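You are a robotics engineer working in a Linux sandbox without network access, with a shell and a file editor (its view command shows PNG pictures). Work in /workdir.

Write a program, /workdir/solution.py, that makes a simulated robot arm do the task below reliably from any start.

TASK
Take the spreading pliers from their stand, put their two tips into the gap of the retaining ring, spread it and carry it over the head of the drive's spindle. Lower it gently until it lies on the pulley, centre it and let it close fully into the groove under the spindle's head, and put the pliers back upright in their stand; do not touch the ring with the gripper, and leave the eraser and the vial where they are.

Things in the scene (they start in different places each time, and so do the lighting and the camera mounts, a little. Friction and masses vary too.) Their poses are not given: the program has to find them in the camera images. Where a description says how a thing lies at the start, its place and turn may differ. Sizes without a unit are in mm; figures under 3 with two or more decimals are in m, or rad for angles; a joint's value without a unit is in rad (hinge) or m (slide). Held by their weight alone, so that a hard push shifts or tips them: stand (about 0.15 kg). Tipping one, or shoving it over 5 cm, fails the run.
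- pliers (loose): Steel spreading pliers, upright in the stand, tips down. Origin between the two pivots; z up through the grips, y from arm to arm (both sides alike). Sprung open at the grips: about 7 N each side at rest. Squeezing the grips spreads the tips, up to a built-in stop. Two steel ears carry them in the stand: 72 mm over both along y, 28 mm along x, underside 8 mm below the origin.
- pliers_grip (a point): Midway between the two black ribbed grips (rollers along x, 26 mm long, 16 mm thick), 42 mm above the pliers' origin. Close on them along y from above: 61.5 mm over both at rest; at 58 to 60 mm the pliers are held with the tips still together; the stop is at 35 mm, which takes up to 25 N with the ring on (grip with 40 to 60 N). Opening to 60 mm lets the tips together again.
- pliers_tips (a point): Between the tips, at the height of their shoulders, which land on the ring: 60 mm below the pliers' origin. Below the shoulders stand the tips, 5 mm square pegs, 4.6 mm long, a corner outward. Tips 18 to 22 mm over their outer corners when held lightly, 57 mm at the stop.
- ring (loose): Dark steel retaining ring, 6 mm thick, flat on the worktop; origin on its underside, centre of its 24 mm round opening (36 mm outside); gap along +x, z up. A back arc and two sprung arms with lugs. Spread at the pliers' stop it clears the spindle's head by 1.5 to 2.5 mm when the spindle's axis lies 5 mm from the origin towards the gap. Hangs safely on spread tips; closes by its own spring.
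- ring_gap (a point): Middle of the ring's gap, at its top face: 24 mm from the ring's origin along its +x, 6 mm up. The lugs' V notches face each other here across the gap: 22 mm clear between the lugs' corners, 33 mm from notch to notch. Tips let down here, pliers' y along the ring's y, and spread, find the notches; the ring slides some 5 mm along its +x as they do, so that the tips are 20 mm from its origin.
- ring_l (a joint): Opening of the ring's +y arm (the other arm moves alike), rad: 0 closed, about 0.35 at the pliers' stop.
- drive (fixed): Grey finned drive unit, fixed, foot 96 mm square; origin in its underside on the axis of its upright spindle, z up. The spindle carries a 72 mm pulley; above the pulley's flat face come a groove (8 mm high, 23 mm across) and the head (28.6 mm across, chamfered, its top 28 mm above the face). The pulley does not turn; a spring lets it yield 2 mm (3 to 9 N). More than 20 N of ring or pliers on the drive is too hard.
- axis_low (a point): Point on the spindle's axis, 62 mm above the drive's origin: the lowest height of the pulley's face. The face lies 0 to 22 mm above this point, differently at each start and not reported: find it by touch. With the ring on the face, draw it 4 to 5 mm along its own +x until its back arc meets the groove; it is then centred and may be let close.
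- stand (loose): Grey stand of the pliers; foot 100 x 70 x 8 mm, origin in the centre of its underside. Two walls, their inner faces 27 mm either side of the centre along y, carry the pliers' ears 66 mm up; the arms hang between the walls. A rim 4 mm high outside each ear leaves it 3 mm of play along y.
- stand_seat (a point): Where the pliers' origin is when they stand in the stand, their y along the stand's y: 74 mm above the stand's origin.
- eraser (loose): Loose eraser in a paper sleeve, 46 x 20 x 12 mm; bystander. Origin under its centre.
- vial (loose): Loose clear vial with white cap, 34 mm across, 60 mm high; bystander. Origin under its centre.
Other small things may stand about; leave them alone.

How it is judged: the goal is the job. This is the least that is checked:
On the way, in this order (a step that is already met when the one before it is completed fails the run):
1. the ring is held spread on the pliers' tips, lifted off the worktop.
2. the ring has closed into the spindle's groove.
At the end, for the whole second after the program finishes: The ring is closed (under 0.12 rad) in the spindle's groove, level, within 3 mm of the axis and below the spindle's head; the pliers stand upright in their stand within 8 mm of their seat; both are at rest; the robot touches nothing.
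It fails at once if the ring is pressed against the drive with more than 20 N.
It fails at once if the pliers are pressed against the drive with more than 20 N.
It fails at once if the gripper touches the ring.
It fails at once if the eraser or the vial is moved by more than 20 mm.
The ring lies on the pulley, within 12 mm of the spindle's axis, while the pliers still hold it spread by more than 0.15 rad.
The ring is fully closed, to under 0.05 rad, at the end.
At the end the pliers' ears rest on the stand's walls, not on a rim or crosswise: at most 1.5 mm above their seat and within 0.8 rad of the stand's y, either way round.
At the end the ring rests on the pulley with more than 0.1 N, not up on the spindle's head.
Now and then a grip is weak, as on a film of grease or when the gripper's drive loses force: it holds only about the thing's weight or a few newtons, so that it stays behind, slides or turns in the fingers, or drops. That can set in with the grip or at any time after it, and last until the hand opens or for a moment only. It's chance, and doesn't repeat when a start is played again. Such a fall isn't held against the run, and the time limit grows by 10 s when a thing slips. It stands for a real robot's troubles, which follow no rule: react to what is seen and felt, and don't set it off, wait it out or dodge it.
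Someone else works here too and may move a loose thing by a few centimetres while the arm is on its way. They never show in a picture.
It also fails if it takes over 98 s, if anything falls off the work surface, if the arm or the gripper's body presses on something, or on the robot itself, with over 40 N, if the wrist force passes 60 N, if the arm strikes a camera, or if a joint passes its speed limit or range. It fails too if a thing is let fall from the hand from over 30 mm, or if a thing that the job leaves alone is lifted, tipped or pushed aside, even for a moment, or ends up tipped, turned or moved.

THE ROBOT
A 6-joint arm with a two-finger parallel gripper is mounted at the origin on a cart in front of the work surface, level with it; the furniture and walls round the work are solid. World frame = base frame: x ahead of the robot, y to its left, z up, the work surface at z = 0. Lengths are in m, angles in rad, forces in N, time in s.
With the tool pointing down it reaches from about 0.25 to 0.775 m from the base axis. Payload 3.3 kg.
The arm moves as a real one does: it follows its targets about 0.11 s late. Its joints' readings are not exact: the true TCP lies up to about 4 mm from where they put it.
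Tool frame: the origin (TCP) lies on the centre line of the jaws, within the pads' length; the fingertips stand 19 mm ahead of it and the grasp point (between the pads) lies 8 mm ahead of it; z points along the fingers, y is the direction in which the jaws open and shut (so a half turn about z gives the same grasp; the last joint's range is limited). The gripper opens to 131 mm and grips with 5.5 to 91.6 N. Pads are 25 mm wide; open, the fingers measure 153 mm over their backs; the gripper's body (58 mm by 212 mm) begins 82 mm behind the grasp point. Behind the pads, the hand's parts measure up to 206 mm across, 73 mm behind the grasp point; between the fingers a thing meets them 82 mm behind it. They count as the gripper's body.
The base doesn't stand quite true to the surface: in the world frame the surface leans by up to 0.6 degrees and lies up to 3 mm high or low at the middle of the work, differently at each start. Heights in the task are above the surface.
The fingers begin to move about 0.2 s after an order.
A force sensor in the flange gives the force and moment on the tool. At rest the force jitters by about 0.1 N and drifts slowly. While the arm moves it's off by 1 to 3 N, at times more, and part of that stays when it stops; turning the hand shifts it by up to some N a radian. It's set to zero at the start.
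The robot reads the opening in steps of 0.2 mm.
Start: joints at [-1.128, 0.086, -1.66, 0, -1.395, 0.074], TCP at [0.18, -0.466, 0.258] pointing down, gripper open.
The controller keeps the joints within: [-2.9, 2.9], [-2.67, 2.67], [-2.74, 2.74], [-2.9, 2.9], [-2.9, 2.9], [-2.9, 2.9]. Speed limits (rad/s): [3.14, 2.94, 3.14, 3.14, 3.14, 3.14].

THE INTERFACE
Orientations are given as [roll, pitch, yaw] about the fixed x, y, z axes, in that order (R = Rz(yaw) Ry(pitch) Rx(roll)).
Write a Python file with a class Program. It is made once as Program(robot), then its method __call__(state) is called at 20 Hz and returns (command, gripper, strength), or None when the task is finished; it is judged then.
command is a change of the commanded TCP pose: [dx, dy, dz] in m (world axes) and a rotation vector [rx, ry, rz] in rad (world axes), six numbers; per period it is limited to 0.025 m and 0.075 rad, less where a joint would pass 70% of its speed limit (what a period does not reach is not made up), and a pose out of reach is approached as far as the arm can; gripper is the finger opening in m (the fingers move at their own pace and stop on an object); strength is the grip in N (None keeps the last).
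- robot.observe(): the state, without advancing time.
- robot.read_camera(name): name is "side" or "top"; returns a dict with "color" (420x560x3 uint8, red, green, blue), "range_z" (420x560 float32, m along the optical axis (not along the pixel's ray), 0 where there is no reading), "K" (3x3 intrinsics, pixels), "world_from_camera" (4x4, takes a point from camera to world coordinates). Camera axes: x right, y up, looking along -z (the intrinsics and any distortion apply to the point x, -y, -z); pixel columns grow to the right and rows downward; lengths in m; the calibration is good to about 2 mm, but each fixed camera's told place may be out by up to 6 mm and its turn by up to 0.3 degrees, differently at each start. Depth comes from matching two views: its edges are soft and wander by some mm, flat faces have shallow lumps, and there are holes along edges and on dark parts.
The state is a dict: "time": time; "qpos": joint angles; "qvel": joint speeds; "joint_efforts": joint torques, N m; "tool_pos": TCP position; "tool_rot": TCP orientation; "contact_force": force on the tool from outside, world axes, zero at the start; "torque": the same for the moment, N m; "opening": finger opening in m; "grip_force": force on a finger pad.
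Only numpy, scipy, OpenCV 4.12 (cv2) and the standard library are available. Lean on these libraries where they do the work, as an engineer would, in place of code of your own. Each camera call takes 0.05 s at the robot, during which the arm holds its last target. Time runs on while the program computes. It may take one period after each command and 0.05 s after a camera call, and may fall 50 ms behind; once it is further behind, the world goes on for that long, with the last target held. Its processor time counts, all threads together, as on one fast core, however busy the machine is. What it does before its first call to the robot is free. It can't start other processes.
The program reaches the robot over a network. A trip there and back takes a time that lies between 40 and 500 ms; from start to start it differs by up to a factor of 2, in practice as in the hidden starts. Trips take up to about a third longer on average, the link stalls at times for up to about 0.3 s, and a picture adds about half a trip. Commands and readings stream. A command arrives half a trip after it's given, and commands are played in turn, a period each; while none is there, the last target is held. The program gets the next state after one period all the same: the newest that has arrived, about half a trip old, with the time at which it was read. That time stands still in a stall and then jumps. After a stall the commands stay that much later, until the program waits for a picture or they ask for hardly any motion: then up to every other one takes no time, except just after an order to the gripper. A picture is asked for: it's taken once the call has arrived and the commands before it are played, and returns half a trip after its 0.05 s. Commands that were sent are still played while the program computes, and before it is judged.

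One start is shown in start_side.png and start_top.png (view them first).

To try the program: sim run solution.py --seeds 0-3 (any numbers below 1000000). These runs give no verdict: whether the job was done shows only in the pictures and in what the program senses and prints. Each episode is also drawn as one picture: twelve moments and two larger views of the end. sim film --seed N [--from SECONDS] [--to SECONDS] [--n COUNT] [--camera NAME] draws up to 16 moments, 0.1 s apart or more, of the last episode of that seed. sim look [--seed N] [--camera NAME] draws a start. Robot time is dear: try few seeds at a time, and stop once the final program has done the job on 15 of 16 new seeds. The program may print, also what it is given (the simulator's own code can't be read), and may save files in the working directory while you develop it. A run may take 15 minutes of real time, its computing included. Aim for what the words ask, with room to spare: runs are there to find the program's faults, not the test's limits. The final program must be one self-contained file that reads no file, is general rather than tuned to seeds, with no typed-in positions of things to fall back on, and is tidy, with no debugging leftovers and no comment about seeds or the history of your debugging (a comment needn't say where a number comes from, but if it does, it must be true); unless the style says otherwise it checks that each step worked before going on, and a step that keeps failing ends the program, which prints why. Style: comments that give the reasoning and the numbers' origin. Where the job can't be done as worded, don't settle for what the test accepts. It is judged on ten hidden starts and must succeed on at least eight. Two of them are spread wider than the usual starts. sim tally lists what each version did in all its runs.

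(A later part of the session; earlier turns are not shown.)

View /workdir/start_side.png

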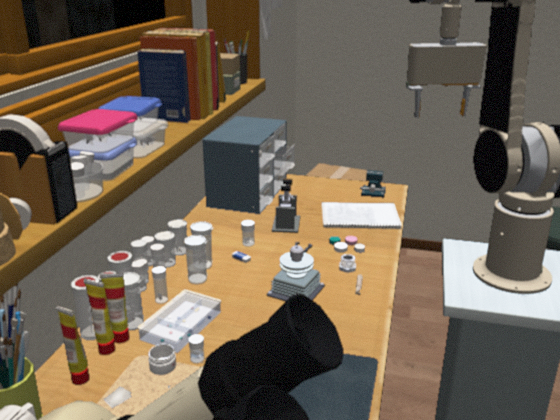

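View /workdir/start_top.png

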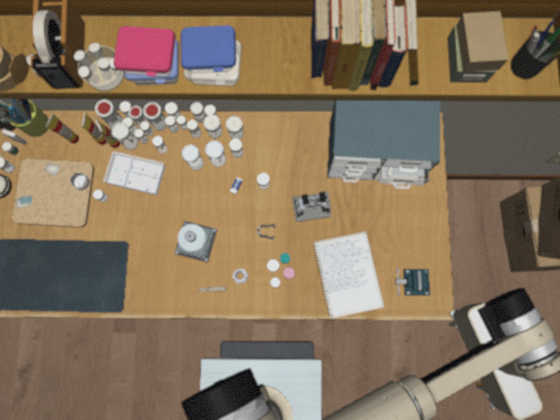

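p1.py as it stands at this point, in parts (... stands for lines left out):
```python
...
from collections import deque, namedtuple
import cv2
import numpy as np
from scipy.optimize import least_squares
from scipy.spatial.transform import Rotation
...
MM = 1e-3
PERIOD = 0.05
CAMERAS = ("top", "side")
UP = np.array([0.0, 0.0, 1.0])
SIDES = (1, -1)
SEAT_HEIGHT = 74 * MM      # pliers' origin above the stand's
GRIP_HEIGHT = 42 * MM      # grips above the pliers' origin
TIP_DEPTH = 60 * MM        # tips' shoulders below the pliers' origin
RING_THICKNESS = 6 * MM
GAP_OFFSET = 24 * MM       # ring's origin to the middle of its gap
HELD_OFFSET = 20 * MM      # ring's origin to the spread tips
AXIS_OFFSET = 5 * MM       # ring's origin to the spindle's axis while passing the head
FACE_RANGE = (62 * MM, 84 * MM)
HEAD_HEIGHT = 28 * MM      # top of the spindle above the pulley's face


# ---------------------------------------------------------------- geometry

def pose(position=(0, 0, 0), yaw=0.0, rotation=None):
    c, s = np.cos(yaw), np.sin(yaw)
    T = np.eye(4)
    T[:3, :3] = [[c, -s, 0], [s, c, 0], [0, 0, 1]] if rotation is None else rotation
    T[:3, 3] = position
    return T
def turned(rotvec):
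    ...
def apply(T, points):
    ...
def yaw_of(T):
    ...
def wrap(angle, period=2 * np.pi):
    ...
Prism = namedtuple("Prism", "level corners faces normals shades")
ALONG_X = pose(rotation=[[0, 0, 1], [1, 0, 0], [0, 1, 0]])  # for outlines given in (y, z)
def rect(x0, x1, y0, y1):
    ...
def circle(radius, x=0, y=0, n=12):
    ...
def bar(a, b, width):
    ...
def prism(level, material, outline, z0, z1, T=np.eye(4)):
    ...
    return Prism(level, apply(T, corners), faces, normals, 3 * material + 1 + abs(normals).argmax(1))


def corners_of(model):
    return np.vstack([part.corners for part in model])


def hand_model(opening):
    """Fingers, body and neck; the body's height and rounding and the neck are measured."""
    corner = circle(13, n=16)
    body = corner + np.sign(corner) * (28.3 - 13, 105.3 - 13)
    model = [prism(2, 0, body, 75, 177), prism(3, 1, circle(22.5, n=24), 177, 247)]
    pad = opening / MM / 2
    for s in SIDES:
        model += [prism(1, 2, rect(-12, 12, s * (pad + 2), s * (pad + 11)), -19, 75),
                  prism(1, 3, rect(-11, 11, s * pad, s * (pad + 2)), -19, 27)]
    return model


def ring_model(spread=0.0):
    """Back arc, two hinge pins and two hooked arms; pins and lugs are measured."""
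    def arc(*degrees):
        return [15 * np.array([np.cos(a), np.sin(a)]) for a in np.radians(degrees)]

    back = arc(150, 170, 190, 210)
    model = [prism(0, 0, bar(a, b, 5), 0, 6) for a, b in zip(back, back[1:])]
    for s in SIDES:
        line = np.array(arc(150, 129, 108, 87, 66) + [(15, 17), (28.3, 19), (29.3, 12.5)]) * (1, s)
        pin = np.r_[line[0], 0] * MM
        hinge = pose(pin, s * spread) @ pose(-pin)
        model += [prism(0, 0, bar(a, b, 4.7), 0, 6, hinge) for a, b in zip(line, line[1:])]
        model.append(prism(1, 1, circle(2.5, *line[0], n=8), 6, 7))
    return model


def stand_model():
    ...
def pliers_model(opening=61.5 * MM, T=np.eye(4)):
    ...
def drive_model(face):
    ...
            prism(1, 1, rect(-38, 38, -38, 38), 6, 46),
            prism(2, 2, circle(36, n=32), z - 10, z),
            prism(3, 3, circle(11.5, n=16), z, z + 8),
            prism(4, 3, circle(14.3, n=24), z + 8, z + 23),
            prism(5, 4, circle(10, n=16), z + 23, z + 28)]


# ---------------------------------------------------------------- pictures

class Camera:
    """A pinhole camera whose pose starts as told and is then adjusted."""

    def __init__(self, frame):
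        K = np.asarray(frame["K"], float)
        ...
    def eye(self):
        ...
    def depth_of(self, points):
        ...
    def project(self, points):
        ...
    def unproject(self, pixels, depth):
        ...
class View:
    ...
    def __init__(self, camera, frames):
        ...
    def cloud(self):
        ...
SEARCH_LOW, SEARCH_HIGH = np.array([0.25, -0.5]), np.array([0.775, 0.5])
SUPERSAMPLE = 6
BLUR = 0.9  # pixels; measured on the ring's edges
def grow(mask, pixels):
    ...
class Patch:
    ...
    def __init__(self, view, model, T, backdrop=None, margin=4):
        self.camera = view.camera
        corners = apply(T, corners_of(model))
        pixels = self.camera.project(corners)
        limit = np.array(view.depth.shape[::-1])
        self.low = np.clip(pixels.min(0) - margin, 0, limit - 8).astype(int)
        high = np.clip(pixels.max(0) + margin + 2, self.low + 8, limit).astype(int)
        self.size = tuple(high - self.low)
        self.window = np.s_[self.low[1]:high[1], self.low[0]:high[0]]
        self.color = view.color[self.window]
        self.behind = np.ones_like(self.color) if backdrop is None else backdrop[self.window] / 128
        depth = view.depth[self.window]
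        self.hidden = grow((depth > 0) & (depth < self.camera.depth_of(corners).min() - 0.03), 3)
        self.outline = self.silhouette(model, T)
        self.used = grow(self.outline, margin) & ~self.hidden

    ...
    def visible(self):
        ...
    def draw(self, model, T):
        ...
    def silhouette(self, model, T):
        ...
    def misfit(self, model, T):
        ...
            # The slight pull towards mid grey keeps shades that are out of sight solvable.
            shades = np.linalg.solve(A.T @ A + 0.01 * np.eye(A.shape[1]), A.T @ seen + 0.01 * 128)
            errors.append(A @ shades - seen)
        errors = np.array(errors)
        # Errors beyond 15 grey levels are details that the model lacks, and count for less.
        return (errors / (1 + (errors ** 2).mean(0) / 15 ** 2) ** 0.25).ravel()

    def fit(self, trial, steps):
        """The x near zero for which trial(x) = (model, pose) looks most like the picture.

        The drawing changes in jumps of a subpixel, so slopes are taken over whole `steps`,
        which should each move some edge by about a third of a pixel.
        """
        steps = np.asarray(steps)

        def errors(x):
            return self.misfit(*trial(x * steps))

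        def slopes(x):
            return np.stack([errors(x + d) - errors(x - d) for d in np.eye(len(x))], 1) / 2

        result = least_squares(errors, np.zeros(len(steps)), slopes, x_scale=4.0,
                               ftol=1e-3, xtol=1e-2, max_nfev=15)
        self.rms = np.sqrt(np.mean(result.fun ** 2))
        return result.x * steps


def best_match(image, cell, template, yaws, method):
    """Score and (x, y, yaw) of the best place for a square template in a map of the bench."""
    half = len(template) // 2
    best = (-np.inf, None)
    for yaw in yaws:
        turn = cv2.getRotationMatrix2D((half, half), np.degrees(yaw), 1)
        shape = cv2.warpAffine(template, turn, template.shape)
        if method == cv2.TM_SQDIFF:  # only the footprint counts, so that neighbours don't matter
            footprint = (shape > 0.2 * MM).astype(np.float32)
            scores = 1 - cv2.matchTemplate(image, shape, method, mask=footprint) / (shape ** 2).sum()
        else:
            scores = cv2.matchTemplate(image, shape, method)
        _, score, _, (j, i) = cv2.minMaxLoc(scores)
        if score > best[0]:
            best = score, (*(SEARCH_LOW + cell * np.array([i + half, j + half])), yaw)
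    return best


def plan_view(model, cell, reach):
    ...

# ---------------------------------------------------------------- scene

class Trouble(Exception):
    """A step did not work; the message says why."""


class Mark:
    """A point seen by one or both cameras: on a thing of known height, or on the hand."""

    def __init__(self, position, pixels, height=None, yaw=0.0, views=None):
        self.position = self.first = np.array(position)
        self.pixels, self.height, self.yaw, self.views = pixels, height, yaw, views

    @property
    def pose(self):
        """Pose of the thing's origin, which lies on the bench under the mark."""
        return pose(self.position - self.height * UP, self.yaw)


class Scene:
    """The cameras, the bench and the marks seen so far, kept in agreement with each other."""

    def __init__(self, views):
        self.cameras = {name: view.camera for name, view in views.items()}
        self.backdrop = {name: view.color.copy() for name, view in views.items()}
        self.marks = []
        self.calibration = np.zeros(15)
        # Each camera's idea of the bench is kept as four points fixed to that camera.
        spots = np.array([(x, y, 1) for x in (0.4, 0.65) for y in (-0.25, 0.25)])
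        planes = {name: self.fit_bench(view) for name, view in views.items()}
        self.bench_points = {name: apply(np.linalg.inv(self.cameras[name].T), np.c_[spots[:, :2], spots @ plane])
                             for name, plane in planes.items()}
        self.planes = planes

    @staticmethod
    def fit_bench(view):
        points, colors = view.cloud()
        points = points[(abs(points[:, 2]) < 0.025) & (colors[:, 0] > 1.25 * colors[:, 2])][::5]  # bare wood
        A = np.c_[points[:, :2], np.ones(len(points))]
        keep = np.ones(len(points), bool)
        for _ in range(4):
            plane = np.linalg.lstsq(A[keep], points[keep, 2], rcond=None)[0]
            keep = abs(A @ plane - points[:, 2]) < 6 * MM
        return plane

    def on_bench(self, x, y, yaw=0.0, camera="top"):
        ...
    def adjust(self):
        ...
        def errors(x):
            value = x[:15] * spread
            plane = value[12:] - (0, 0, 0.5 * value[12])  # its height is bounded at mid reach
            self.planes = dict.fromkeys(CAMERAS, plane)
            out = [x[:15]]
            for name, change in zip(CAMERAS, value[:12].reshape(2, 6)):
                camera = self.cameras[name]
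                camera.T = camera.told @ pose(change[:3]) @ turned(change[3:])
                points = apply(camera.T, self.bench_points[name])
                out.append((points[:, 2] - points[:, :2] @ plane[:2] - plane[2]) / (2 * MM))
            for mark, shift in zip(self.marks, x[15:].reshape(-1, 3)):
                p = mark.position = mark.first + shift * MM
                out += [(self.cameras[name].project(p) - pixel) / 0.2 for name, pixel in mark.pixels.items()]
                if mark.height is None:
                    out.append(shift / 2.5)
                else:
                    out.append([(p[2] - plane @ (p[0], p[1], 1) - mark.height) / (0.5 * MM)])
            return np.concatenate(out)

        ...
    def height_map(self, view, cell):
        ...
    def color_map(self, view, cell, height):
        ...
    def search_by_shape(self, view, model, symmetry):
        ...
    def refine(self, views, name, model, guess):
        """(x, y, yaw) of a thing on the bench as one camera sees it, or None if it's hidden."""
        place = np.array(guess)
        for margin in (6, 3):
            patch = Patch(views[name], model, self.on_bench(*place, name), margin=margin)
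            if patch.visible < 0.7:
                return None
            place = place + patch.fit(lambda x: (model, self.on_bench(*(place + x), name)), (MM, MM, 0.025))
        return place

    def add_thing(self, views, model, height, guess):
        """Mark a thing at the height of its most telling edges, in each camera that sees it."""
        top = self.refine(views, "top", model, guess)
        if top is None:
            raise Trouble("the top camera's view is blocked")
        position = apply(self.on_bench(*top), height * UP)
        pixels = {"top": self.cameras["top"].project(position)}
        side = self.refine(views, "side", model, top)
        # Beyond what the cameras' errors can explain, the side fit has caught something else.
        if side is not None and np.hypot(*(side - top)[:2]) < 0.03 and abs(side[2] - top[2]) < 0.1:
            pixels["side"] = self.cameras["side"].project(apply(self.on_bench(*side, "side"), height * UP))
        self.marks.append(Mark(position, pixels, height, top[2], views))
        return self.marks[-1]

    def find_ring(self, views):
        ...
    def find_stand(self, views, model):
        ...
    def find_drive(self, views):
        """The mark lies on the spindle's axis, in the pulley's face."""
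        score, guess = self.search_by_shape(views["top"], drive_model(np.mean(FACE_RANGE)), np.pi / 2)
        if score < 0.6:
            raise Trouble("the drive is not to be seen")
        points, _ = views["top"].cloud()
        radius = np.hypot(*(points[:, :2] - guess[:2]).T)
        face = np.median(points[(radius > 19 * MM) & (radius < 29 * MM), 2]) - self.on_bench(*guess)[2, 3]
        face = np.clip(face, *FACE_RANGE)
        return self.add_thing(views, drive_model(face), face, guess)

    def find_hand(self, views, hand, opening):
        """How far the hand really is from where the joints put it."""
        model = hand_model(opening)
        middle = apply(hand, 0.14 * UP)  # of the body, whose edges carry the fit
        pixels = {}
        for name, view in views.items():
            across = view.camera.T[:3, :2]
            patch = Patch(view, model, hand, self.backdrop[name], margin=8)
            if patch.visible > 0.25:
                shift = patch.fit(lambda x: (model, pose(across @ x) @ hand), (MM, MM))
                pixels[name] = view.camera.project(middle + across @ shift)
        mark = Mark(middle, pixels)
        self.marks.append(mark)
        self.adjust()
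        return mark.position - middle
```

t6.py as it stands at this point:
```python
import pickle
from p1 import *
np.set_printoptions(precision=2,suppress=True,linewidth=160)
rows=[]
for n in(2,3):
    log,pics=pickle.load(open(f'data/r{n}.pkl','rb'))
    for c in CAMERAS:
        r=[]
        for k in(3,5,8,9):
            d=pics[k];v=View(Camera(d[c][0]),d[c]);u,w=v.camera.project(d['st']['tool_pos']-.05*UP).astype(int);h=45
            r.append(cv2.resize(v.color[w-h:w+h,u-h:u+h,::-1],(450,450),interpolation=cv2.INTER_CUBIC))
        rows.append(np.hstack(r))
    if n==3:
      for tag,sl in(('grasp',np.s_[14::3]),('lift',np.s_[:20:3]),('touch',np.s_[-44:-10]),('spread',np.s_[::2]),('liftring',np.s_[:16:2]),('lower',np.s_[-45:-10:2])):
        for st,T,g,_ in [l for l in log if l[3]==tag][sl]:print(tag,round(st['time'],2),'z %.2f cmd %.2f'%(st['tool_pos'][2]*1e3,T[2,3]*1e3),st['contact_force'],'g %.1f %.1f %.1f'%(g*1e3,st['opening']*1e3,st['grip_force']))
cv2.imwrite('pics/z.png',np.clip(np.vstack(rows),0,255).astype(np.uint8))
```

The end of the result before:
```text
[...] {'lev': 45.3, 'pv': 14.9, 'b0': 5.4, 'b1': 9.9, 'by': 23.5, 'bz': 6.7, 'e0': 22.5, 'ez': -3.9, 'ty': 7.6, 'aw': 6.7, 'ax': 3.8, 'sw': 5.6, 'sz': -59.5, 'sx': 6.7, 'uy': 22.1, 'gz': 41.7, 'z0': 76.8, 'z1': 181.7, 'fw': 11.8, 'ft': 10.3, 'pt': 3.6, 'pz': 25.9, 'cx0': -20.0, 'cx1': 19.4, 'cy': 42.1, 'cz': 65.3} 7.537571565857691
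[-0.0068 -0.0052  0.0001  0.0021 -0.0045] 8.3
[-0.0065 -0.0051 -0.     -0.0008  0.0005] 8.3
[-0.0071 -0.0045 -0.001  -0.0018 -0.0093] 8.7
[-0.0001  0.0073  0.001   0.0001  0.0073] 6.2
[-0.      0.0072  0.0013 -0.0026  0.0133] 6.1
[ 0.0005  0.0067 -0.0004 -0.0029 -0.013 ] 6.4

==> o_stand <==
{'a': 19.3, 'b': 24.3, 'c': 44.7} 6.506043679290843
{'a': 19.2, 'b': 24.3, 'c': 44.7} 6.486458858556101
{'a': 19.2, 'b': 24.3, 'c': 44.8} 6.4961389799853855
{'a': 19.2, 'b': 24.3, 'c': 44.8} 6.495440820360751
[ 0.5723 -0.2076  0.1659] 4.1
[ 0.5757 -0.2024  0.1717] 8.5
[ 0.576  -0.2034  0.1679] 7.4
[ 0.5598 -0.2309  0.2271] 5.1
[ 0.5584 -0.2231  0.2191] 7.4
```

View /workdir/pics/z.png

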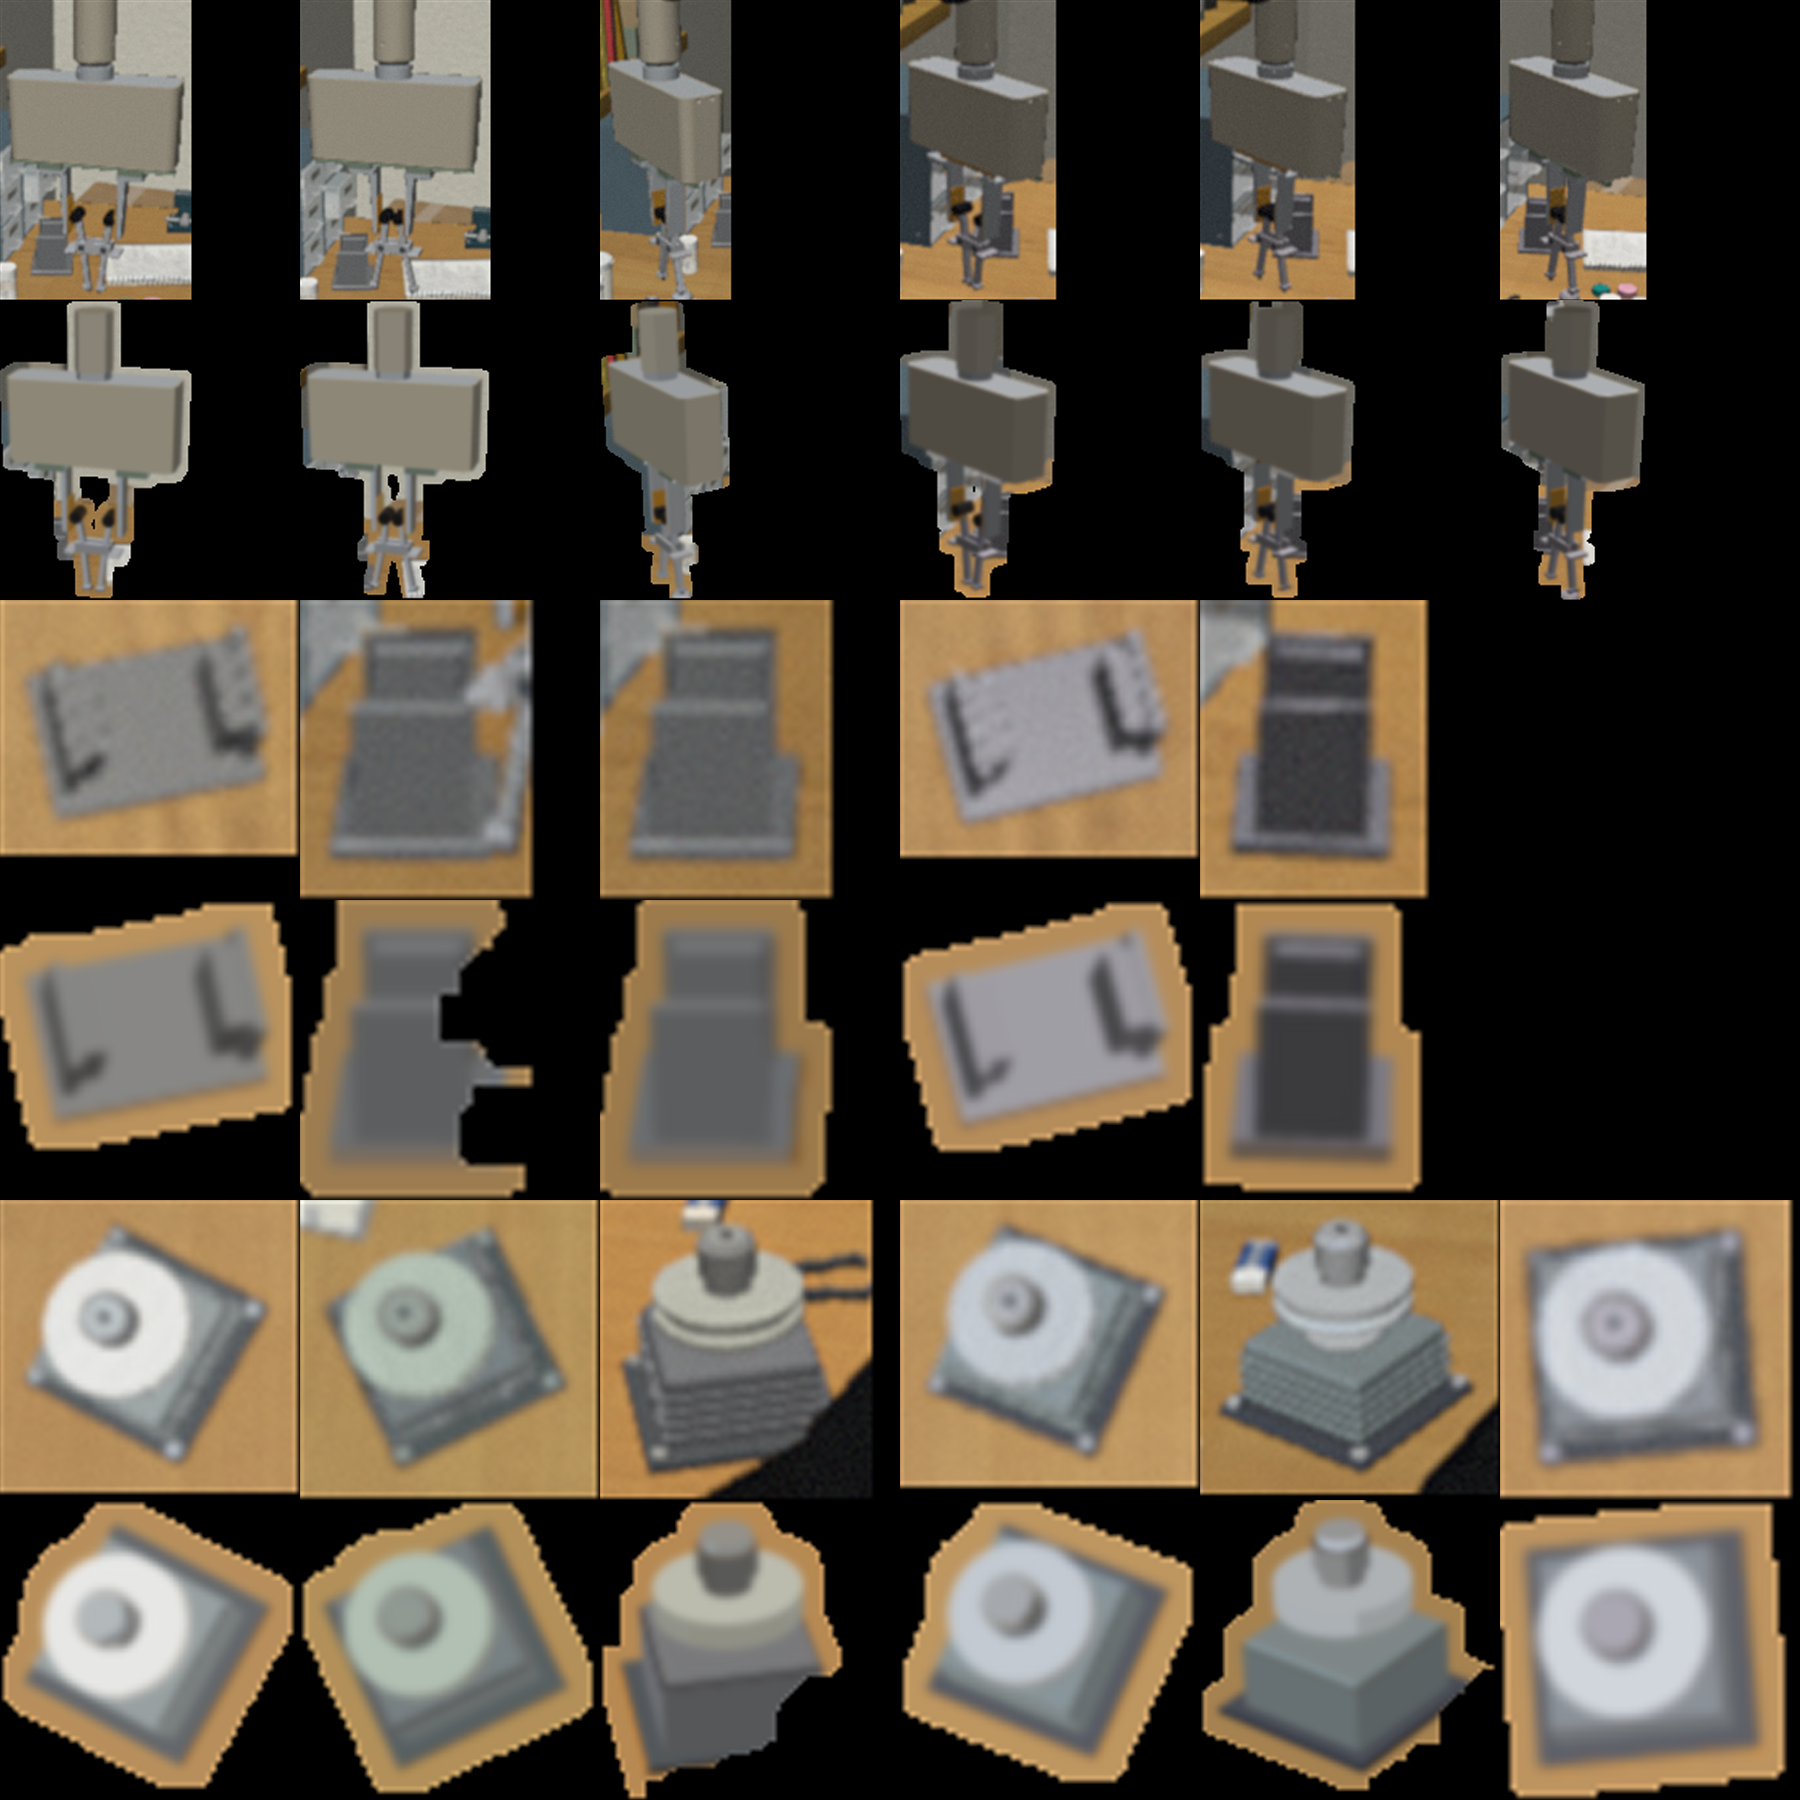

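```bash
cd /workdir; python3 - <<'E'
s=open('p1.py').read()
def sub(a,b,new):
    global s
    i=s.index(a);j=s.index(b,i) if b else len(s);s=s[:i]+new+s[j:]
s=s.replace('''HEAD_HEIGHT = 28 * MM      # top of the spindle above the pulley's face
''','''HEAD_HEIGHT = 28 * MM      # top of the spindle above the pulley's face
REST_WIDTH = 61.5 * MM     # over the grips
STOP_WIDTH = 35 * MM
FULL_SPREAD = 0.35         # of the ring's arms at the pliers' stop
''')
sub('def hand_model','def ring_model','''def body_model():
    """The gripper's body and neck; heights, rounding and neck are measured."""
    corner = circle(13, n=16)
    body = corner + np.sign(corner) * (28.5 - 13, 105.5 - 13)
    return [prism(6, 0, body, 77, 182),
            prism(7, 1, circle(22, n=24), 182, 203),
            prism(8, 2, circle(24.5, n=24), 203, 262)]


def finger_model(opening):
    """Pads, fingers and their carriages, as measured."""
    pad = opening / MM / 2
    model = []
    for s in SIDES:
        model += [prism(4, 3, rect(-10, 10, s * pad, s * (pad + 3.5)), -19, 27),
                  prism(4, 4, rect(-12, 12, s * (pad + 3.5), s * (pad + 10)), -19, 65),
                  prism(5, 5, rect(-20, 20, s * (pad + 3.5), s * (pad + 42)), 65, 77)]
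    return model


''')
sub('def ring_model','# ---------------------------------------------------------------- pictures','''def ring_model(spread=0.0, T=np.eye(4)):
    """Back arc, two hinge pins and two hooked arms; pins, lugs and widths are measured."""
    def arc(*degrees):
        return [15 * np.array([np.cos(a), np.sin(a)]) for a in np.radians(degrees)]

    back = arc(150, 170, 190, 210)
    model = [prism(-2, 6, bar(a, b, 5), 0, 6, T) for a, b in zip(back, back[1:])]
    for s in SIDES:
        line = np.array(arc(150, 129, 108, 87, 66) + [(15, 17), (28.3, 19), (29.3, 12.5)]) * (1, s)
        pin = np.r_[line[0], 0] * MM
        arm = T @ pose(pin, s * spread) @ pose(-pin)
        model += [prism(-2, 6, bar(a, b, 4.7), 0, 6, arm) for a, b in zip(line, line[1:])]
        model.append(prism(-1, 7, circle(2.5, *line[0], n=8), 6, 7, T))
    return model


def pliers_model(opening=REST_WIDTH, T=np.eye(4)):
    """Two cheeks, two ears and two pivoted arms; cheeks, pivots and arms are measured."""
    squeeze = max(REST_WIDTH - opening, 0) / 2 / (45 * MM)
    model = []
    for s in SIDES:
        pivot = np.array([0, s * 15, 0]) * MM
        arm = T @ pose(pivot) @ turned((s * squeeze, 0, 0)) @ pose(-pivot) @ ALONG_X
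        model += [prism(1, 8, bar((s * 7.1, -60), (s * 15, 0), 6.7), -4, 4, arm),
                  prism(2, 9, rect(s * 5.5, s * 10, -23.5, 23.5), -6.7, 6.7, T),
                  prism(2, 10, rect(-14, 14, s * 22.5, s * 36), -8, -4, T),
                  prism(3, 8, bar((s * 15, 4), (s * 22, 36), 6.7), -4, 4, arm),
                  prism(4, 11, circle(8, s * 22.75, 42), -13, 13, arm)]
    return model


def stand_model():
    """Foot, walls and rims; the walls' and rims' lengths and outer faces are measured."""
    model = [prism(0, 12, rect(-35, 35, -50, 50), 0, 8)]
    for s in SIDES:
        model += [prism(1, 13, rect(-19.3, 19.3, s * 27, s * 39), 8, 66),
                  prism(1, 13, rect(-24.3, 24.3, s * 39, s * 44.8), 8, 70)]
    return model


def head_model(face):
    """The spindle above the pulley; its chamfer is measured, and drawn as a step."""
    z = face / MM
    return [prism(3, 14, circle(11.5, n=16), z, z + 8),
            prism(4, 14, circle(14.3, n=24), z + 8, z + 22.5),
            prism(5, 15, circle(12, n=16), z + 22.5, z + 28)]


def drive_model(face):
    """Foot, finned body, pulley and spindle; the body and the thicknesses are measured."""
    return [prism(0, 16, rect(-48, 48, -48, 48), 0, 3),
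            prism(1, 17, rect(-37.5, 37.5, -37.5, 37.5), 3, 42),
            prism(2, 18, circle(36, n=32), face / MM - 14, face / MM)] + head_model(face)


''')
sub('    def fit(self, trial','def best_match','''    def hide(self, model, T, margin=2):
        """Leave out the pixels that another model covers."""
        self.used &= ~grow(self.silhouette(model, T), margin)


def fit(patches, trial, steps, stiffness=0.0):
    """The x near zero for which trial(x) = (model, pose) looks most like the pictures.

    The drawing changes in jumps of a subpixel, so slopes are taken over whole `steps`,
    which should each move some edge by about a third of a pixel. `stiffness` (grey levels
    per step) holds at zero what the pictures do not tell.
    """
    steps = np.asarray(steps)

    def errors(x):
        model, T = trial(x * steps)
        return np.concatenate([patch.misfit(model, T) for patch in patches] + [stiffness * x])

    def slopes(x):
        return np.stack([errors(x + d) - errors(x - d) for d in np.eye(len(x))], 1) / 2

    return steps * least_squares(errors, np.zeros(len(steps)), slopes, x_scale=4.0,
                                 ftol=3e-3, xtol=2e-2, max_nfev=12).x


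def cost(patches, model, T):
    return sum((patch.misfit(model, T) ** 2).sum() for patch in patches)


''')
s=s.replace("        self.hidden = grow","        hidden = grow").replace("~self.hidden","~hidden")
sub('class Mark','class Scene','''class Mark:
    """A point and the pixels at which one or both cameras saw it."""

    def __init__(self, position, pixels):
        self.position = self.first = np.array(position)
        self.pixels = pixels


class Thing(Mark):
    """Something standing on the bench, marked at a known height above its origin."""

    def __init__(self, position, pixels, height, yaw, model, views):
        super().__init__(position, pixels)
        self.height, self.yaw, self.model, self.views = height, yaw, model, views

    @property
    def pose(self):
        return pose(self.position - self.height * UP, self.yaw)

    def still_there(self, views, hand_model, hand):
        """Whether enough of it shows past the hand, and looks as it did when it was found."""
        verdicts = []
        for name in self.pixels:
            then, now = (Patch(v[name], self.model, self.pose, margin=2) for v in (self.views, views))
            now.used &= then.used
            now.hide(hand_model, hand)
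            if now.visible > 0.25:
                old, new = then.color[now.used], now.color[now.used]
                # A fifth of the contrast is far above the noise: about a pixel's shift.
                verdicts.append(((new - old) ** 2).mean() < 0.2 * old.var(0).mean())
        return bool(verdicts) and all(verdicts)


''')
s=s.replace('''                if mark.height is None:
                    out.append(shift / 2.5)
                else:
                    out.append([(p[2] - plane @ (p[0], p[1], 1) - mark.height) / (0.5 * MM)])
''','''                if isinstance(mark, Thing):
                    out.append([(p[2] - plane @ (p[0], p[1], 1) - mark.height) / (0.5 * MM)])
                else:
                    out.append(shift / 2.5)
''')
s=s.replace("place + patch.fit(lambda","place + fit([patch], lambda")
s=s.replace('''        self.marks.append(Mark(position, pixels, height, top[2], views))
''','''        self.marks.append(Thing(position, pixels, height, top[2], model, views))
        self.adjust()
''')
s=s.replace('''        face = np.clip(face, *FACE_RANGE)
''','''        face = np.clip(face, *FACE_RANGE)
        # Depth gives the face's height to 2 or 3 mm; the side camera does better if it sees it.
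        place = np.array(guess)
        patch = Patch(views["side"], drive_model(face), self.on_bench(*place), margin=5)
        if patch.visible > 0.7:
            face += fit([patch], lambda x: (drive_model(face + x[3]), self.on_bench(*(place + x[:3]))),
                        (MM, 2 * MM, 0.025, MM))[3]
''')
sub('    def find_hand',None,'''    def patches(self, views, model, T, margin):
        return [Patch(views[name], model, T, self.backdrop[name], margin) for name in CAMERAS]

    def find_hand(self, views, model, reading, expected_error):
        """How far the hand really is from where the joints put it."""
        hand = pose(expected_error) @ reading
        middle = apply(reading, 0.14 * UP)  # of the body, whose edges carry the fit
        pixels = {}
        for name, patch in zip(CAMERAS, self.patches(views, model, hand, 6)):
            if patch.visible > 0.2:
                across = patch.camera.T[:3, :2]
                shift = across @ fit([patch], lambda x: (model, pose(across @ x) @ hand), (MM, MM))
                pixels[name] = patch.camera.project(middle + expected_error + shift)
        # The arm's error repeats at one place, so a second look there replaces the first.
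        self.marks = [m for m in self.marks if isinstance(m, Thing) or np.linalg.norm(m.first - middle) > 0.06]
        self.marks.append(Mark(middle, pixels))
        self.adjust()
        return self.marks[-1].position - middle

    def refresh_backdrop(self, views, hand_model, hand):
        """Take over the new pictures wherever they show the bench and not the robot."""
        for name, view in views.items():
            v, u = np.indices(view.depth.shape).reshape(2, -1)
            height = view.camera.unproject(np.c_[u, v], view.depth.ravel())[:, 2].reshape(view.depth.shape)
            robot = ((height > 0.15) & (view.depth > 0)).astype(np.uint8)  # nothing loose is that tall
            pixels = view.camera.project(apply(hand, corners_of(hand_model))).astype(np.int32)
            cv2.fillConvexPoly(robot, cv2.convexHull(pixels), 1)
            free = ~grow(robot, 8)
            self.backdrop[name][free] = view.color[free]

    def erase(self, thing):
        """Paint over a thing in the backdrop when it has been picked up."""
        for name, view in thing.views.items():
            patch = Patch(view, thing.model, thing.pose, margin=8)
            mask = (grow(patch.outline, 2) & patch.used).astype(np.uint8)
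            piece = self.backdrop[name][patch.window]
            piece[:] = cv2.inpaint(piece.astype(np.uint8), mask, 3, cv2.INPAINT_TELEA)
''')
open('p1.py','w').write(s)
E
cat > p2.py <<'E'


# ---------------------------------------------------------------- arm

def unwound_yaw(T):
    """The hand's yaw, counted so that going straight to it keeps the last joint in range."""
    bearing = np.arctan2(T[1, 3], T[0, 3])
    return bearing + wrap(yaw_of(T) - bearing)


def euler_of(T):
    roll, pitch, yaw = Rotation.from_matrix(T[:3, :3]).as_euler("xyz")
    return np.array([roll, pitch, unwound_yaw(T) + wrap(yaw - yaw_of(T))])


class Arm:
    """Motions, written as generators that yield one command per period."""

    def __init__(self, state):
        self.state = state
        self.target = self.reading
        self.opening = state["opening"]
        self.forces = deque([state["contact_force"]], maxlen=4)

    def update(self, state):
        self.state = state
        self.forces.append(state["contact_force"])

    @property
    def reading(self):
        """The hand's pose according to the joints."""
        tool = Rotation.from_euler("xyz", self.state["tool_rot"]).as_matrix()
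        return pose(self.state["tool_pos"], rotation=tool * (1, -1, -1))

    @property
    def lag(self):
        return self.target[:3, 3] - self.state["tool_pos"]

    def force(self, periods):
        return np.mean(list(self.forces)[-periods:], 0)

    def step_to(self, T):
        turn = Rotation.from_matrix(T[:3, :3] @ self.target[:3, :3].T).as_rotvec()
        command = np.r_[T[:3, 3] - self.target[:3, 3], turn]
        self.target = T
        return command

    def wait(self, seconds, until=lambda: False):
        end = self.state["time"] + seconds
        while self.state["time"] < end and not until():
            yield np.zeros(6)

    def settle(self):
        """Wait until the readings, which come late, show that the arm has arrived."""
        yield from self.wait(1.0, lambda: np.linalg.norm(self.lag) < 1.5 * MM
                             and abs(self.state["qvel"]).max() < 0.01)

    def move(self, T, speed=0.3, ramp=0.35):
        """Straight line with ramps; 0.3 m/s and 1.3 rad/s stay under the controller's limits."""
        start = np.r_[self.target[:3, 3], euler_of(self.target)]
        change = np.r_[T[:3, 3], euler_of(T)] - start
        seconds = max(np.linalg.norm(change[:3]) / speed, np.linalg.norm(change[3:]) / 1.3)
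        pace = np.convolve(np.ones(int(seconds / PERIOD) + 1), np.ones(round(ramp / PERIOD)))
        for share in np.cumsum(pace) / pace.sum():
            now = start + share * change
            yield self.step_to(pose(now[:3], rotation=Rotation.from_euler("xyz", now[3:]).as_matrix()))

    def shift(self, offset, speed=0.1):
        yield from self.move(pose(offset) @ self.target, speed, ramp=0.2)

    def travel(self, T):
        """Go to T, by way of the travelling height unless it is all but straight above or below."""
        if np.hypot(*(T - self.target)[:2, 3]) > 0.01:
            for end in (self.target, T):
                yield from self.move(pose((TRAVEL_HEIGHT - end[2, 3]) * UP) @ end)
        yield from self.move(T)

    def tare(self):
        """The force at rest. The sensor's zero wanders, so only changes from this count."""
        yield from self.settle()
        yield from self.wait(0.2)
        return self.force(4)

    def touch(self, direction, distance, speed, zero, limit, comply=False):
        """Creep along until something resists with `limit`; returns that force, or None.

        The target is never more than 0.45 s of travel ahead of the reading, so a stalled
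        link cannot drive the arm further in; the contacts measured 5 to 8 N/mm. With
        `comply` the hand gives way to sideways forces, slowly because they are felt late.
        """
        start = self.target[:3, 3]
        end = self.state["time"] + 2 * distance / speed + 1
        while self.state["time"] < end and (self.state["tool_pos"] - start) @ direction < distance:
            force = self.force(2) - zero
            if -force @ direction > limit:
                yield self.step_to(pose(-direction * (self.lag @ direction)) @ self.target)
                return force
            step = direction * speed * PERIOD * (self.lag @ direction < 0.45 * speed)
            sideways = force - direction * (force @ direction)
            if comply and np.linalg.norm(sideways) > 1.2:
                step = step + 0.03 * MM * sideways
            yield self.step_to(pose(step) @ self.target)
        return None


# ---------------------------------------------------------------- the job

TRAVEL_HEIGHT = 0.245      # of the TCP: a carried ring then passes 25 mm over the tallest spindle
WRIST_RANGE = 2.65         # hand's yaw from the arm's bearing; the last joint ends at 2.9
OPEN_WIDTH = 84 * MM       # 11 mm of room beside each grip
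HOLD_WIDTH = 59 * MM       # pliers held, tips together
SQUEEZE_WIDTH = 28 * MM    # well past the stop, so that the full grip bears on it
RING_FREE_WIDTH = 52 * MM  # tips 33 mm over their corners: just in the closed ring's notches
GRIP_STRENGTH = 50.0
GRASP_DEPTH = 4 * MM       # grips behind the TCP: the middle of the pads' measured length
SPREAD_DROP = 2 * MM       # the tips sink this far in spreading, mostly as the grips roll on the pads
ATTEMPTS = 6


class Slip(Trouble):
    """The hand does not hold the pliers as it should."""


class Program:
    def __init__(self, robot):
        self.robot = robot
        self.arm = Arm(robot.observe())
        self.cameras = {}
        self.scene = self.stand = self.ring = self.drive = None
        self.hand_error = np.zeros(3)  # true position of the hand less its reading
        self.grasp = None              # x, z, roll and pitch of the grips in the hand, if held
        self.ring_turn = 0.0           # ring's yaw less the hand's: none or half a turn
        self.ring_held = False
        self.ring_fitted = False
        self.job = self.run()

    def __call__(self, state):
        self.arm.update(state)
        command = next(self.job, None)
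        return None if command is None else (command, self.arm.opening, GRIP_STRENGTH)

    def say(self, text):
        print(f"{self.arm.state['time']:5.1f} s: {text}")

    def run(self):
        try:
            yield from self.survey()
            yield from self.take_pliers()
            yield from self.pick_ring()
            yield from self.fit_ring()
            yield from self.return_pliers()
            self.say("done")
        except Trouble as trouble:
            self.say(f"giving up: {trouble}")

    # ------------------------------------------------------------ where things are

    @property
    def hand(self):
        return pose(self.hand_error) @ self.arm.reading

    @staticmethod
    def pliers_in_hand(grasp):
        x, z, roll, pitch = grasp
        return pose((x, 0, z)) @ turned((0, pitch, 0)) @ turned((roll, 0, 0)) @ pose(-GRIP_HEIGHT * UP)

    def ring_on_pliers(self, offset):
        return pose(yaw=self.ring_turn) @ pose((-offset, 0, -TIP_DEPTH - RING_THICKNESS))

    def load_model(self, grasp, with_ring):
        """The fingers and what they hold, in the hand's frame."""
        opening = self.arm.state["opening"]
        model = finger_model(opening)
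        if grasp is not None:
            pliers = self.pliers_in_hand(grasp)
            model += pliers_model(opening, pliers)
            if with_ring:
                model += ring_model(FULL_SPREAD, pliers @ self.ring_on_pliers(HELD_OFFSET))
        return model

    def hand_model(self):
        return body_model() + self.load_model(self.grasp, self.ring_held)

    def aim(self, goal, on_pliers=np.eye(4)):
        """The arm's target that brings a frame fixed to the pliers to `goal`."""
        lean = self.grasp[2:]
        level = np.r_[self.grasp[:2], lean * (abs(lean) > 0.03)]  # less is within the fit's noise
        rotation = goal[:3, :3] @ (self.pliers_in_hand(level) @ on_pliers)[:3, :3].T
        offset = rotation @ (self.pliers_in_hand(self.grasp) @ on_pliers)[:3, 3]
        return pose(goal[:3, 3] - offset - self.hand_error, rotation=rotation)

    def seat(self):
        """The pliers' pose in the stand, the way round that suits the wrist."""
        x, y, _ = self.stand.position
        bearing = np.arctan2(y, x)
        return pose(self.stand.position, bearing + wrap(self.stand.yaw - bearing, np.pi))

    # ------------------------------------------------------------ looking

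    def look(self, frames=1):
        yield from self.arm.settle()
        views = {}
        for name in CAMERAS:
            shots = [self.robot.read_camera(name) for _ in range(frames)]
            views[name] = View(self.cameras.setdefault(name, Camera(shots[0])), shots)
        self.arm.update(self.robot.observe())
        return views

    def survey(self):
        views = yield from self.look(frames=2)
        self.scene = Scene(views)
        self.find_stand(views)
        self.ring = self.scene.find_ring(views)
        self.drive = self.scene.find_drive(views)

    def find_stand(self, views):
        pliers = pliers_model(T=pose(SEAT_HEIGHT * UP)) if self.grasp is None else []
        self.stand = self.scene.find_stand(views, stand_model() + pliers)

    def look_from_aside(self, thing):
        """Look with the arm swung to a thing's left, the side on which its own links lie."""
        bearing = np.arctan2(thing.position[1], thing.position[0]) + 0.35
        yaw = np.clip(unwound_yaw(self.arm.target), bearing - WRIST_RANGE, bearing + WRIST_RANGE)
        yield from self.arm.travel(pose((0.42 * np.cos(bearing), 0.42 * np.sin(bearing), TRAVEL_HEIGHT), yaw))
        views = yield from self.look()
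        self.scene.refresh_backdrop(views, self.hand_model(), self.hand)
        return views

    def sight(self):
        """Look, and measure the hand and how the pliers sit in it."""
        views = yield from self.look()
        self.hand_error = self.scene.find_hand(views, self.hand_model(), self.arm.reading, self.hand_error)
        if self.grasp is not None:
            self.measure_grasp(views)
        return views

    def load_patches(self, views, model, margin):
        patches = self.scene.patches(views, model, self.hand, margin)
        for patch in patches:
            patch.hide(body_model(), self.hand)
        return [patch for patch in patches if patch.visible > 0.1]

    def measure_grasp(self, views):
        patches = self.load_patches(views, self.load_model(self.grasp, self.ring_held), 5)
        self.grasp = self.grasp + fit(patches, lambda x: (self.load_model(self.grasp + x, self.ring_held), self.hand),
                                      (MM, MM, 0.01, 0.01), stiffness=30.0)

    # ------------------------------------------------------------ steps

    def holding(self):
        state = self.arm.state
        return state["grip_force"] > 5 and state["opening"] < REST_WIDTH - MM

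    def take_pliers(self):
        arm = self.arm
        arm.opening = OPEN_WIDTH
        for _ in range(3):
            yield from arm.travel(pose(0.085 * UP) @ self.seat())  # fingertips 16 mm over the grips
            views = yield from self.sight()
            if self.stand.still_there(views, self.hand_model(), self.hand):
                break
            self.say("the stand has moved")
            self.find_stand((yield from self.look_from_aside(self.stand)))
        else:
            raise Trouble("the stand is never where it was seen")
        yield from arm.move(pose((GRIP_HEIGHT - GRASP_DEPTH) * UP - self.hand_error) @ self.seat(), 0.08)
        arm.opening = HOLD_WIDTH
        yield from arm.wait(1.5, self.holding)
        yield from arm.wait(0.15)
        if not self.holding():
            raise Slip("the fingers got no firm hold of the pliers")
        self.grasp = np.array([0, GRASP_DEPTH, 0, 0])
        yield from arm.shift(0.07 * UP, 0.15)
        yield from arm.settle()
        if not self.holding():
            raise Slip("the pliers did not come out of the stand")
        self.say("pliers taken")

    def pick_ring(self):
        arm = self.arm
        for attempt in range(3):
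            x, y, _ = self.ring.position
            self.ring_turn = np.pi * (abs(wrap(self.ring.yaw - np.arctan2(y, x))) > WRIST_RANGE)
            on_pliers = self.ring_on_pliers(GAP_OFFSET)
            yield from arm.travel(self.aim(pose(0.03 * UP) @ self.ring.pose, on_pliers))
            views = yield from self.sight()
            if self.ring.still_there(views, self.hand_model(), self.hand):
                break
            self.say("the ring has moved")
            self.ring = self.scene.find_ring((yield from self.look_from_aside(self.ring)))
        else:
            raise Trouble("the ring is never where it was seen")
        self.scene.refresh_backdrop(views, self.hand_model(), self.hand)
        yield from self.spread_ring(self.ring.pose)
        self.scene.erase(self.ring)

    def spread_ring(self, ring):
        arm = self.arm
        landing = self.aim(ring, self.ring_on_pliers(GAP_OFFSET))
        yield from arm.move(pose(8 * MM * UP) @ landing, 0.08)  # pegs 3 mm above the ring
        zero = yield from arm.tare()
        force = yield from arm.touch(-UP, 12 * MM, 5 * MM, zero, 1.5)
        miss = arm.target[2, 3] - landing[2, 3]
        self.say(f"DBG ring touch {miss*1e3:.1f} {force}")
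        if force is None or miss > 3 * MM:
            raise Trouble("the tips did not go into the ring's gap")
        yield arm.step_to(pose(SPREAD_DROP * UP) @ arm.target)
        pushes = []
        end = arm.state["time"] + 3
        while arm.state["time"] < end and arm.state["grip_force"] < 0.8 * GRIP_STRENGTH:
            arm.opening = max(arm.opening - MM, SQUEEZE_WIDTH)
            if 37 * MM < arm.state["opening"] < 46 * MM:
                pushes.append(arm.state["grip_force"])
            yield np.zeros(6)
        self.say(f"DBG spread {np.round(pushes,1)} {arm.force(2)-zero}")
        if arm.state["opening"] > STOP_WIDTH + MM:
            raise Slip("the grip is too weak to spread the ring")
        if pushes and np.median(pushes) < 11:
            raise Trouble("the tips spread without the ring")
        self.grasp[1] -= 3 * MM
        self.ring_held = True

    def fit_ring(self):
        arm = self.arm
        x, y, _ = self.drive.position
        away = self.drive.position - self.cameras["top"].eye
        bearing = np.arctan2(y, x)
        turn = wrap(np.arctan2(away[1], away[0]) - self.ring_turn - bearing)
        yaw = bearing + np.clip(turn, -WRIST_RANGE, WRIST_RANGE) + self.ring_turn
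        on_pliers = self.ring_on_pliers(HELD_OFFSET)

        def over_face(height):
            return self.aim(pose(self.drive.position, yaw) @ pose((-AXIS_OFFSET, 0, height)), on_pliers)

        yield from arm.travel(over_face(HEAD_HEIGHT + 0.018))
        views = yield from self.sight()
        ring = self.pliers_in_hand(self.grasp) @ on_pliers
        bare = self.load_model(self.grasp, False)
        patches = self.load_patches(views, self.load_model(self.grasp, True), 3)
        d = fit(patches, lambda x: (bare + ring_model(FULL_SPREAD+x[4], ring @ pose(x[:3]) @ turned((0,x[3],0))), self.hand), (MM, MM, MM,.03,.02), 10)
        self.say(f"DBG ring on pliers {d*1e3} {cost(patches,bare,self.hand):.0f} {cost(patches,self.load_model(self.grasp, True),self.hand):.0f}")
        yield from arm.move(over_face(HEAD_HEIGHT + 3 * MM), 0.06)
        zero = yield from arm.tare()
        force = yield from arm.touch(-UP, HEAD_HEIGHT + 10 * MM, 7 * MM, zero, 3.0, comply=True)
        miss = arm.target[2, 3] - over_face(0)[2, 3]
        self.say(f"DBG face touch {(arm.target-over_face(0))[:3,3]*1e3} {force}")
        if force is None or miss > 5 * MM:
            raise Trouble("the ring did not reach the pulley")
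        ahead = pose(yaw=yaw)[:3, 0]
        yield from arm.wait(0.3)
        p=arm.target[:3,3]
        force = yield from arm.touch(ahead, 8 * MM, 4 * MM, zero, 4.0)
        self.say(f"DBG draw {(arm.target[:3,3]-p)@ahead*1e3:.1f} {force}")
        start = arm.target
        for arm.opening in np.arange(STOP_WIDTH - 3 * MM, HOLD_WIDTH + 0.1 * MM, 0.75 * MM):
            closed = np.interp(arm.opening, (STOP_WIDTH, RING_FREE_WIDTH), (0, 1))
            yield arm.step_to(pose(ahead * closed * (GAP_OFFSET - HELD_OFFSET - MM)) @ start)
        yield from arm.wait(1.0, lambda: arm.state["opening"] > HOLD_WIDTH - MM)
        self.ring_held = False
        self.grasp[1] += 3 * MM
        yield from arm.shift(0.012 * UP, 0.04)
        yield from arm.move(pose((TRAVEL_HEIGHT - arm.target[2, 3]) * UP) @ arm.target)
        views = yield from self.look()
        self.check_ring(views, pose(self.drive.position, yaw))
        self.scene.refresh_backdrop(views, self.hand_model(), self.hand)
        self.find_stand(views)

    def check_ring(self, views, T):
        patches = self.scene.patches(views, ring_model(), T, 4)
        for patch in patches:
            patch.hide(self.hand_model(), self.hand)
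            patch.hide(head_model(self.drive.height), self.drive.pose, 0)
        self.say(f"DBG vis {[p.visible for p in patches]}")
        patches=[p for p in patches if p.visible>.2]
        x = fit(patches, lambda x: (ring_model(x[3]), T @ pose((x[0], x[1], 0), x[2])), (MM, MM, 0.03, 0.02))
        self.say(f"DBG fitted ring {x*1e3}")

    def return_pliers(self):
        arm = self.arm
        for _ in range(3):
            yield from arm.travel(self.aim(pose(0.08 * UP) @ self.seat()))  # tips 19 mm over the rims
            views = yield from self.sight()
            if self.stand.still_there(views, self.hand_model(), self.hand):
                break
            self.say("the stand has moved")
            self.find_stand((yield from self.look_from_aside(self.stand)))
        seated = self.aim(self.seat())
        yield from arm.move(pose(9 * MM * UP) @ seated, 0.1)
        zero = yield from arm.tare()
        force = yield from arm.touch(-UP, 14 * MM, 6 * MM, zero, 2.0)
        miss = arm.target[2, 3] - seated[2, 3]
        self.say(f"DBG seat touch {miss*1e3:.1f} {force}")
        arm.opening = OPEN_WIDTH
        yield from arm.wait(1.5, lambda: arm.state["opening"] > OPEN_WIDTH - 5 * MM)
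        self.grasp = None
        yield from arm.shift(0.08 * UP, 0.2)
        yield from arm.settle()
E
cat > dev.py <<'E'


import pickle,os
np.set_printoptions(precision=2,suppress=True,linewidth=200)
_P=Program
class _R:
    def __init__(s,r):s.r=r;s.dir=None;s.n=0
    def observe(s):return s.r.observe()
    def read_camera(s,c):
        f=s.r.read_camera(c)
        if s.dir is None:
            s.dir='/workdir/data/run%d'%(f['world_from_camera'][0,3]*1e5);os.makedirs(s.dir,exist_ok=True);print(s.dir)
            for x in os.listdir(s.dir):os.remove(s.dir+'/'+x)
        pickle.dump((f,s.r.observe()),open(f'{s.dir}/{s.n:03d}_{c}.pkl','wb'));s.n+=1
        return f
class Program(_P):
    def __init__(s,r):super().__init__(_R(r));s.log=[]
    def __call__(s,st):
        g=s.job;tag=[]
        while g is not None:tag.append(g.__name__);g=g.gi_yieldfrom
        s.log.append((st,s.arm.target[:3,3].copy(),s.arm.opening,'/'.join(tag[1:])))
        c=None
        try:c=super().__call__(st)
        finally:
            if c is None or len(s.log)%200==0:pickle.dump(s.log,open(s.robot.dir+'/log.pkl','wb'))
        return c
    def sight(s):
        v=yield from super().sight()
        s.say(f"  sight e={s.hand_error*1e3} {list(s.scene.marks[-1].pixels)} grasp={None if s.grasp is None else s.grasp*1e3}")
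        return v
E
cat > lg.py <<'E'
import pickle,sys,numpy as np
np.set_printoptions(precision=1,suppress=True,linewidth=200,floatmode='fixed')
L=pickle.load(open(f'data/run{sys.argv[1]}/log.pkl','rb'))
for st,p,g,t in [l for l in L if float(sys.argv[2])<=l[0]['time']<=float(sys.argv[3])][::int(sys.argv[4])]:
    print('%.2f'%st['time'],st['tool_pos']*1e3,(p-st['tool_pos'])*1e3,'F',st['contact_force'],'g %.1f %.1f %.1f'%(g*1e3,st['opening']*1e3,st['grip_force']),t.split('/')[-1])
E
cat p1.py p2.py dev.py > try.py; sim run try.py --seeds 1-2
```

```text
seed 1: ran (28.21 s, 4.0 s of it while the program computed)
  peaks (forces smoothed over 0.04 s; joint_speed as a share of its limit): {'wrist_N': 12.0, 'joint_speed': 0.21}
  printed:
    /workdir/data/run28375
      5.7 s:   sight e=[-0.44  1.65  0.46] ['top', 'side'] grasp=None
      8.6 s: pliers taken
     11.6 s:   sight e=[-0.71  1.08  0.58] ['top', 'side'] grasp=[0.14 2.97 2.6  6.64]
     11.6 s: the ring has moved
     17.7 s:   sight e=[-0.64  1.06  0.62] ['top', 'side'] grasp=[0.22 2.69 6.48 4.38]
     17.7 s: the ring has moved
     23.8 s:   sight e=[-0.73  1.14  0.63] ['top', 'side'] grasp=[0.21 2.7  6.54 4.57]
     23.8 s: the ring has moved
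     26.7 s: giving up: the ring is never where it was seen
seed 2: ran (54.05 s, 8.54 s of it while the program computed)
  peaks (forces smoothed over 0.04 s; joint_speed as a share of its limit): {'wrist_N': 10.61, 'joint_speed': 0.46}; upsets: ['ring was moved 19 mm at 11.6 s']
  printed:
    /workdir/data/run25557
      5.9 s:   sight e=[1.62 1.05 1.88] ['top', 'side'] grasp=None
      9.0 s: pliers taken
     12.6 s:   sight e=[0.17 0.27 0.92] ['top', 'side'] grasp=[  0.01   3.73   2.28 -14.25]
     12.6 s: the ring has moved
     19.0 s:   sight e=[0.11 0.46 1.13] ['top', 'side'] grasp=[ -0.5    3.52   4.24 -21.14]
     23.1 s: DBG ring touch 1.8 [-0.06 -0.04  1.53]
     24.8 s: DBG spread [14.2 14.5 15.2 15.2 15.4 15.7 15.6 16.1 16.2 16.4] [ 0.29 -0.45 -0.32]
     27.7 s:   sight e=[0.   0.68 1.05] ['top', 'side'] grasp=[ -0.53   0.19  15.2  -14.94]
     27.7 s: DBG ring on pliers [ -1.01  -0.24  -2.59 -89.9  -13.03] 1089680 542170
     36.1 s: DBG face touch [0.   0.   0.74] [0.04 0.71 3.53]
     39.1 s: DBG draw 9.6 None
     43.6 s: DBG vis [np.float64(0.7153284671532847), np.float64(0.5688073394495413)]
     43.6 s: DBG fitted ring [-0.23 -0.64 16.63  6.45]
     47.3 s:   sight e=[1.41 0.75 2.05] ['top', 'side'] grasp=[ 0.23  2.91 11.45  9.44]
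     51.3 s: DBG seat touch 0.9 [-0.73  0.34  2.5 ]
     52.7 s: done
seed 1 drawn, picture: /workdir/pics/film_11_1.png
seed 2 drawn, picture: /workdir/pics/film_11_2.png
2 run
```

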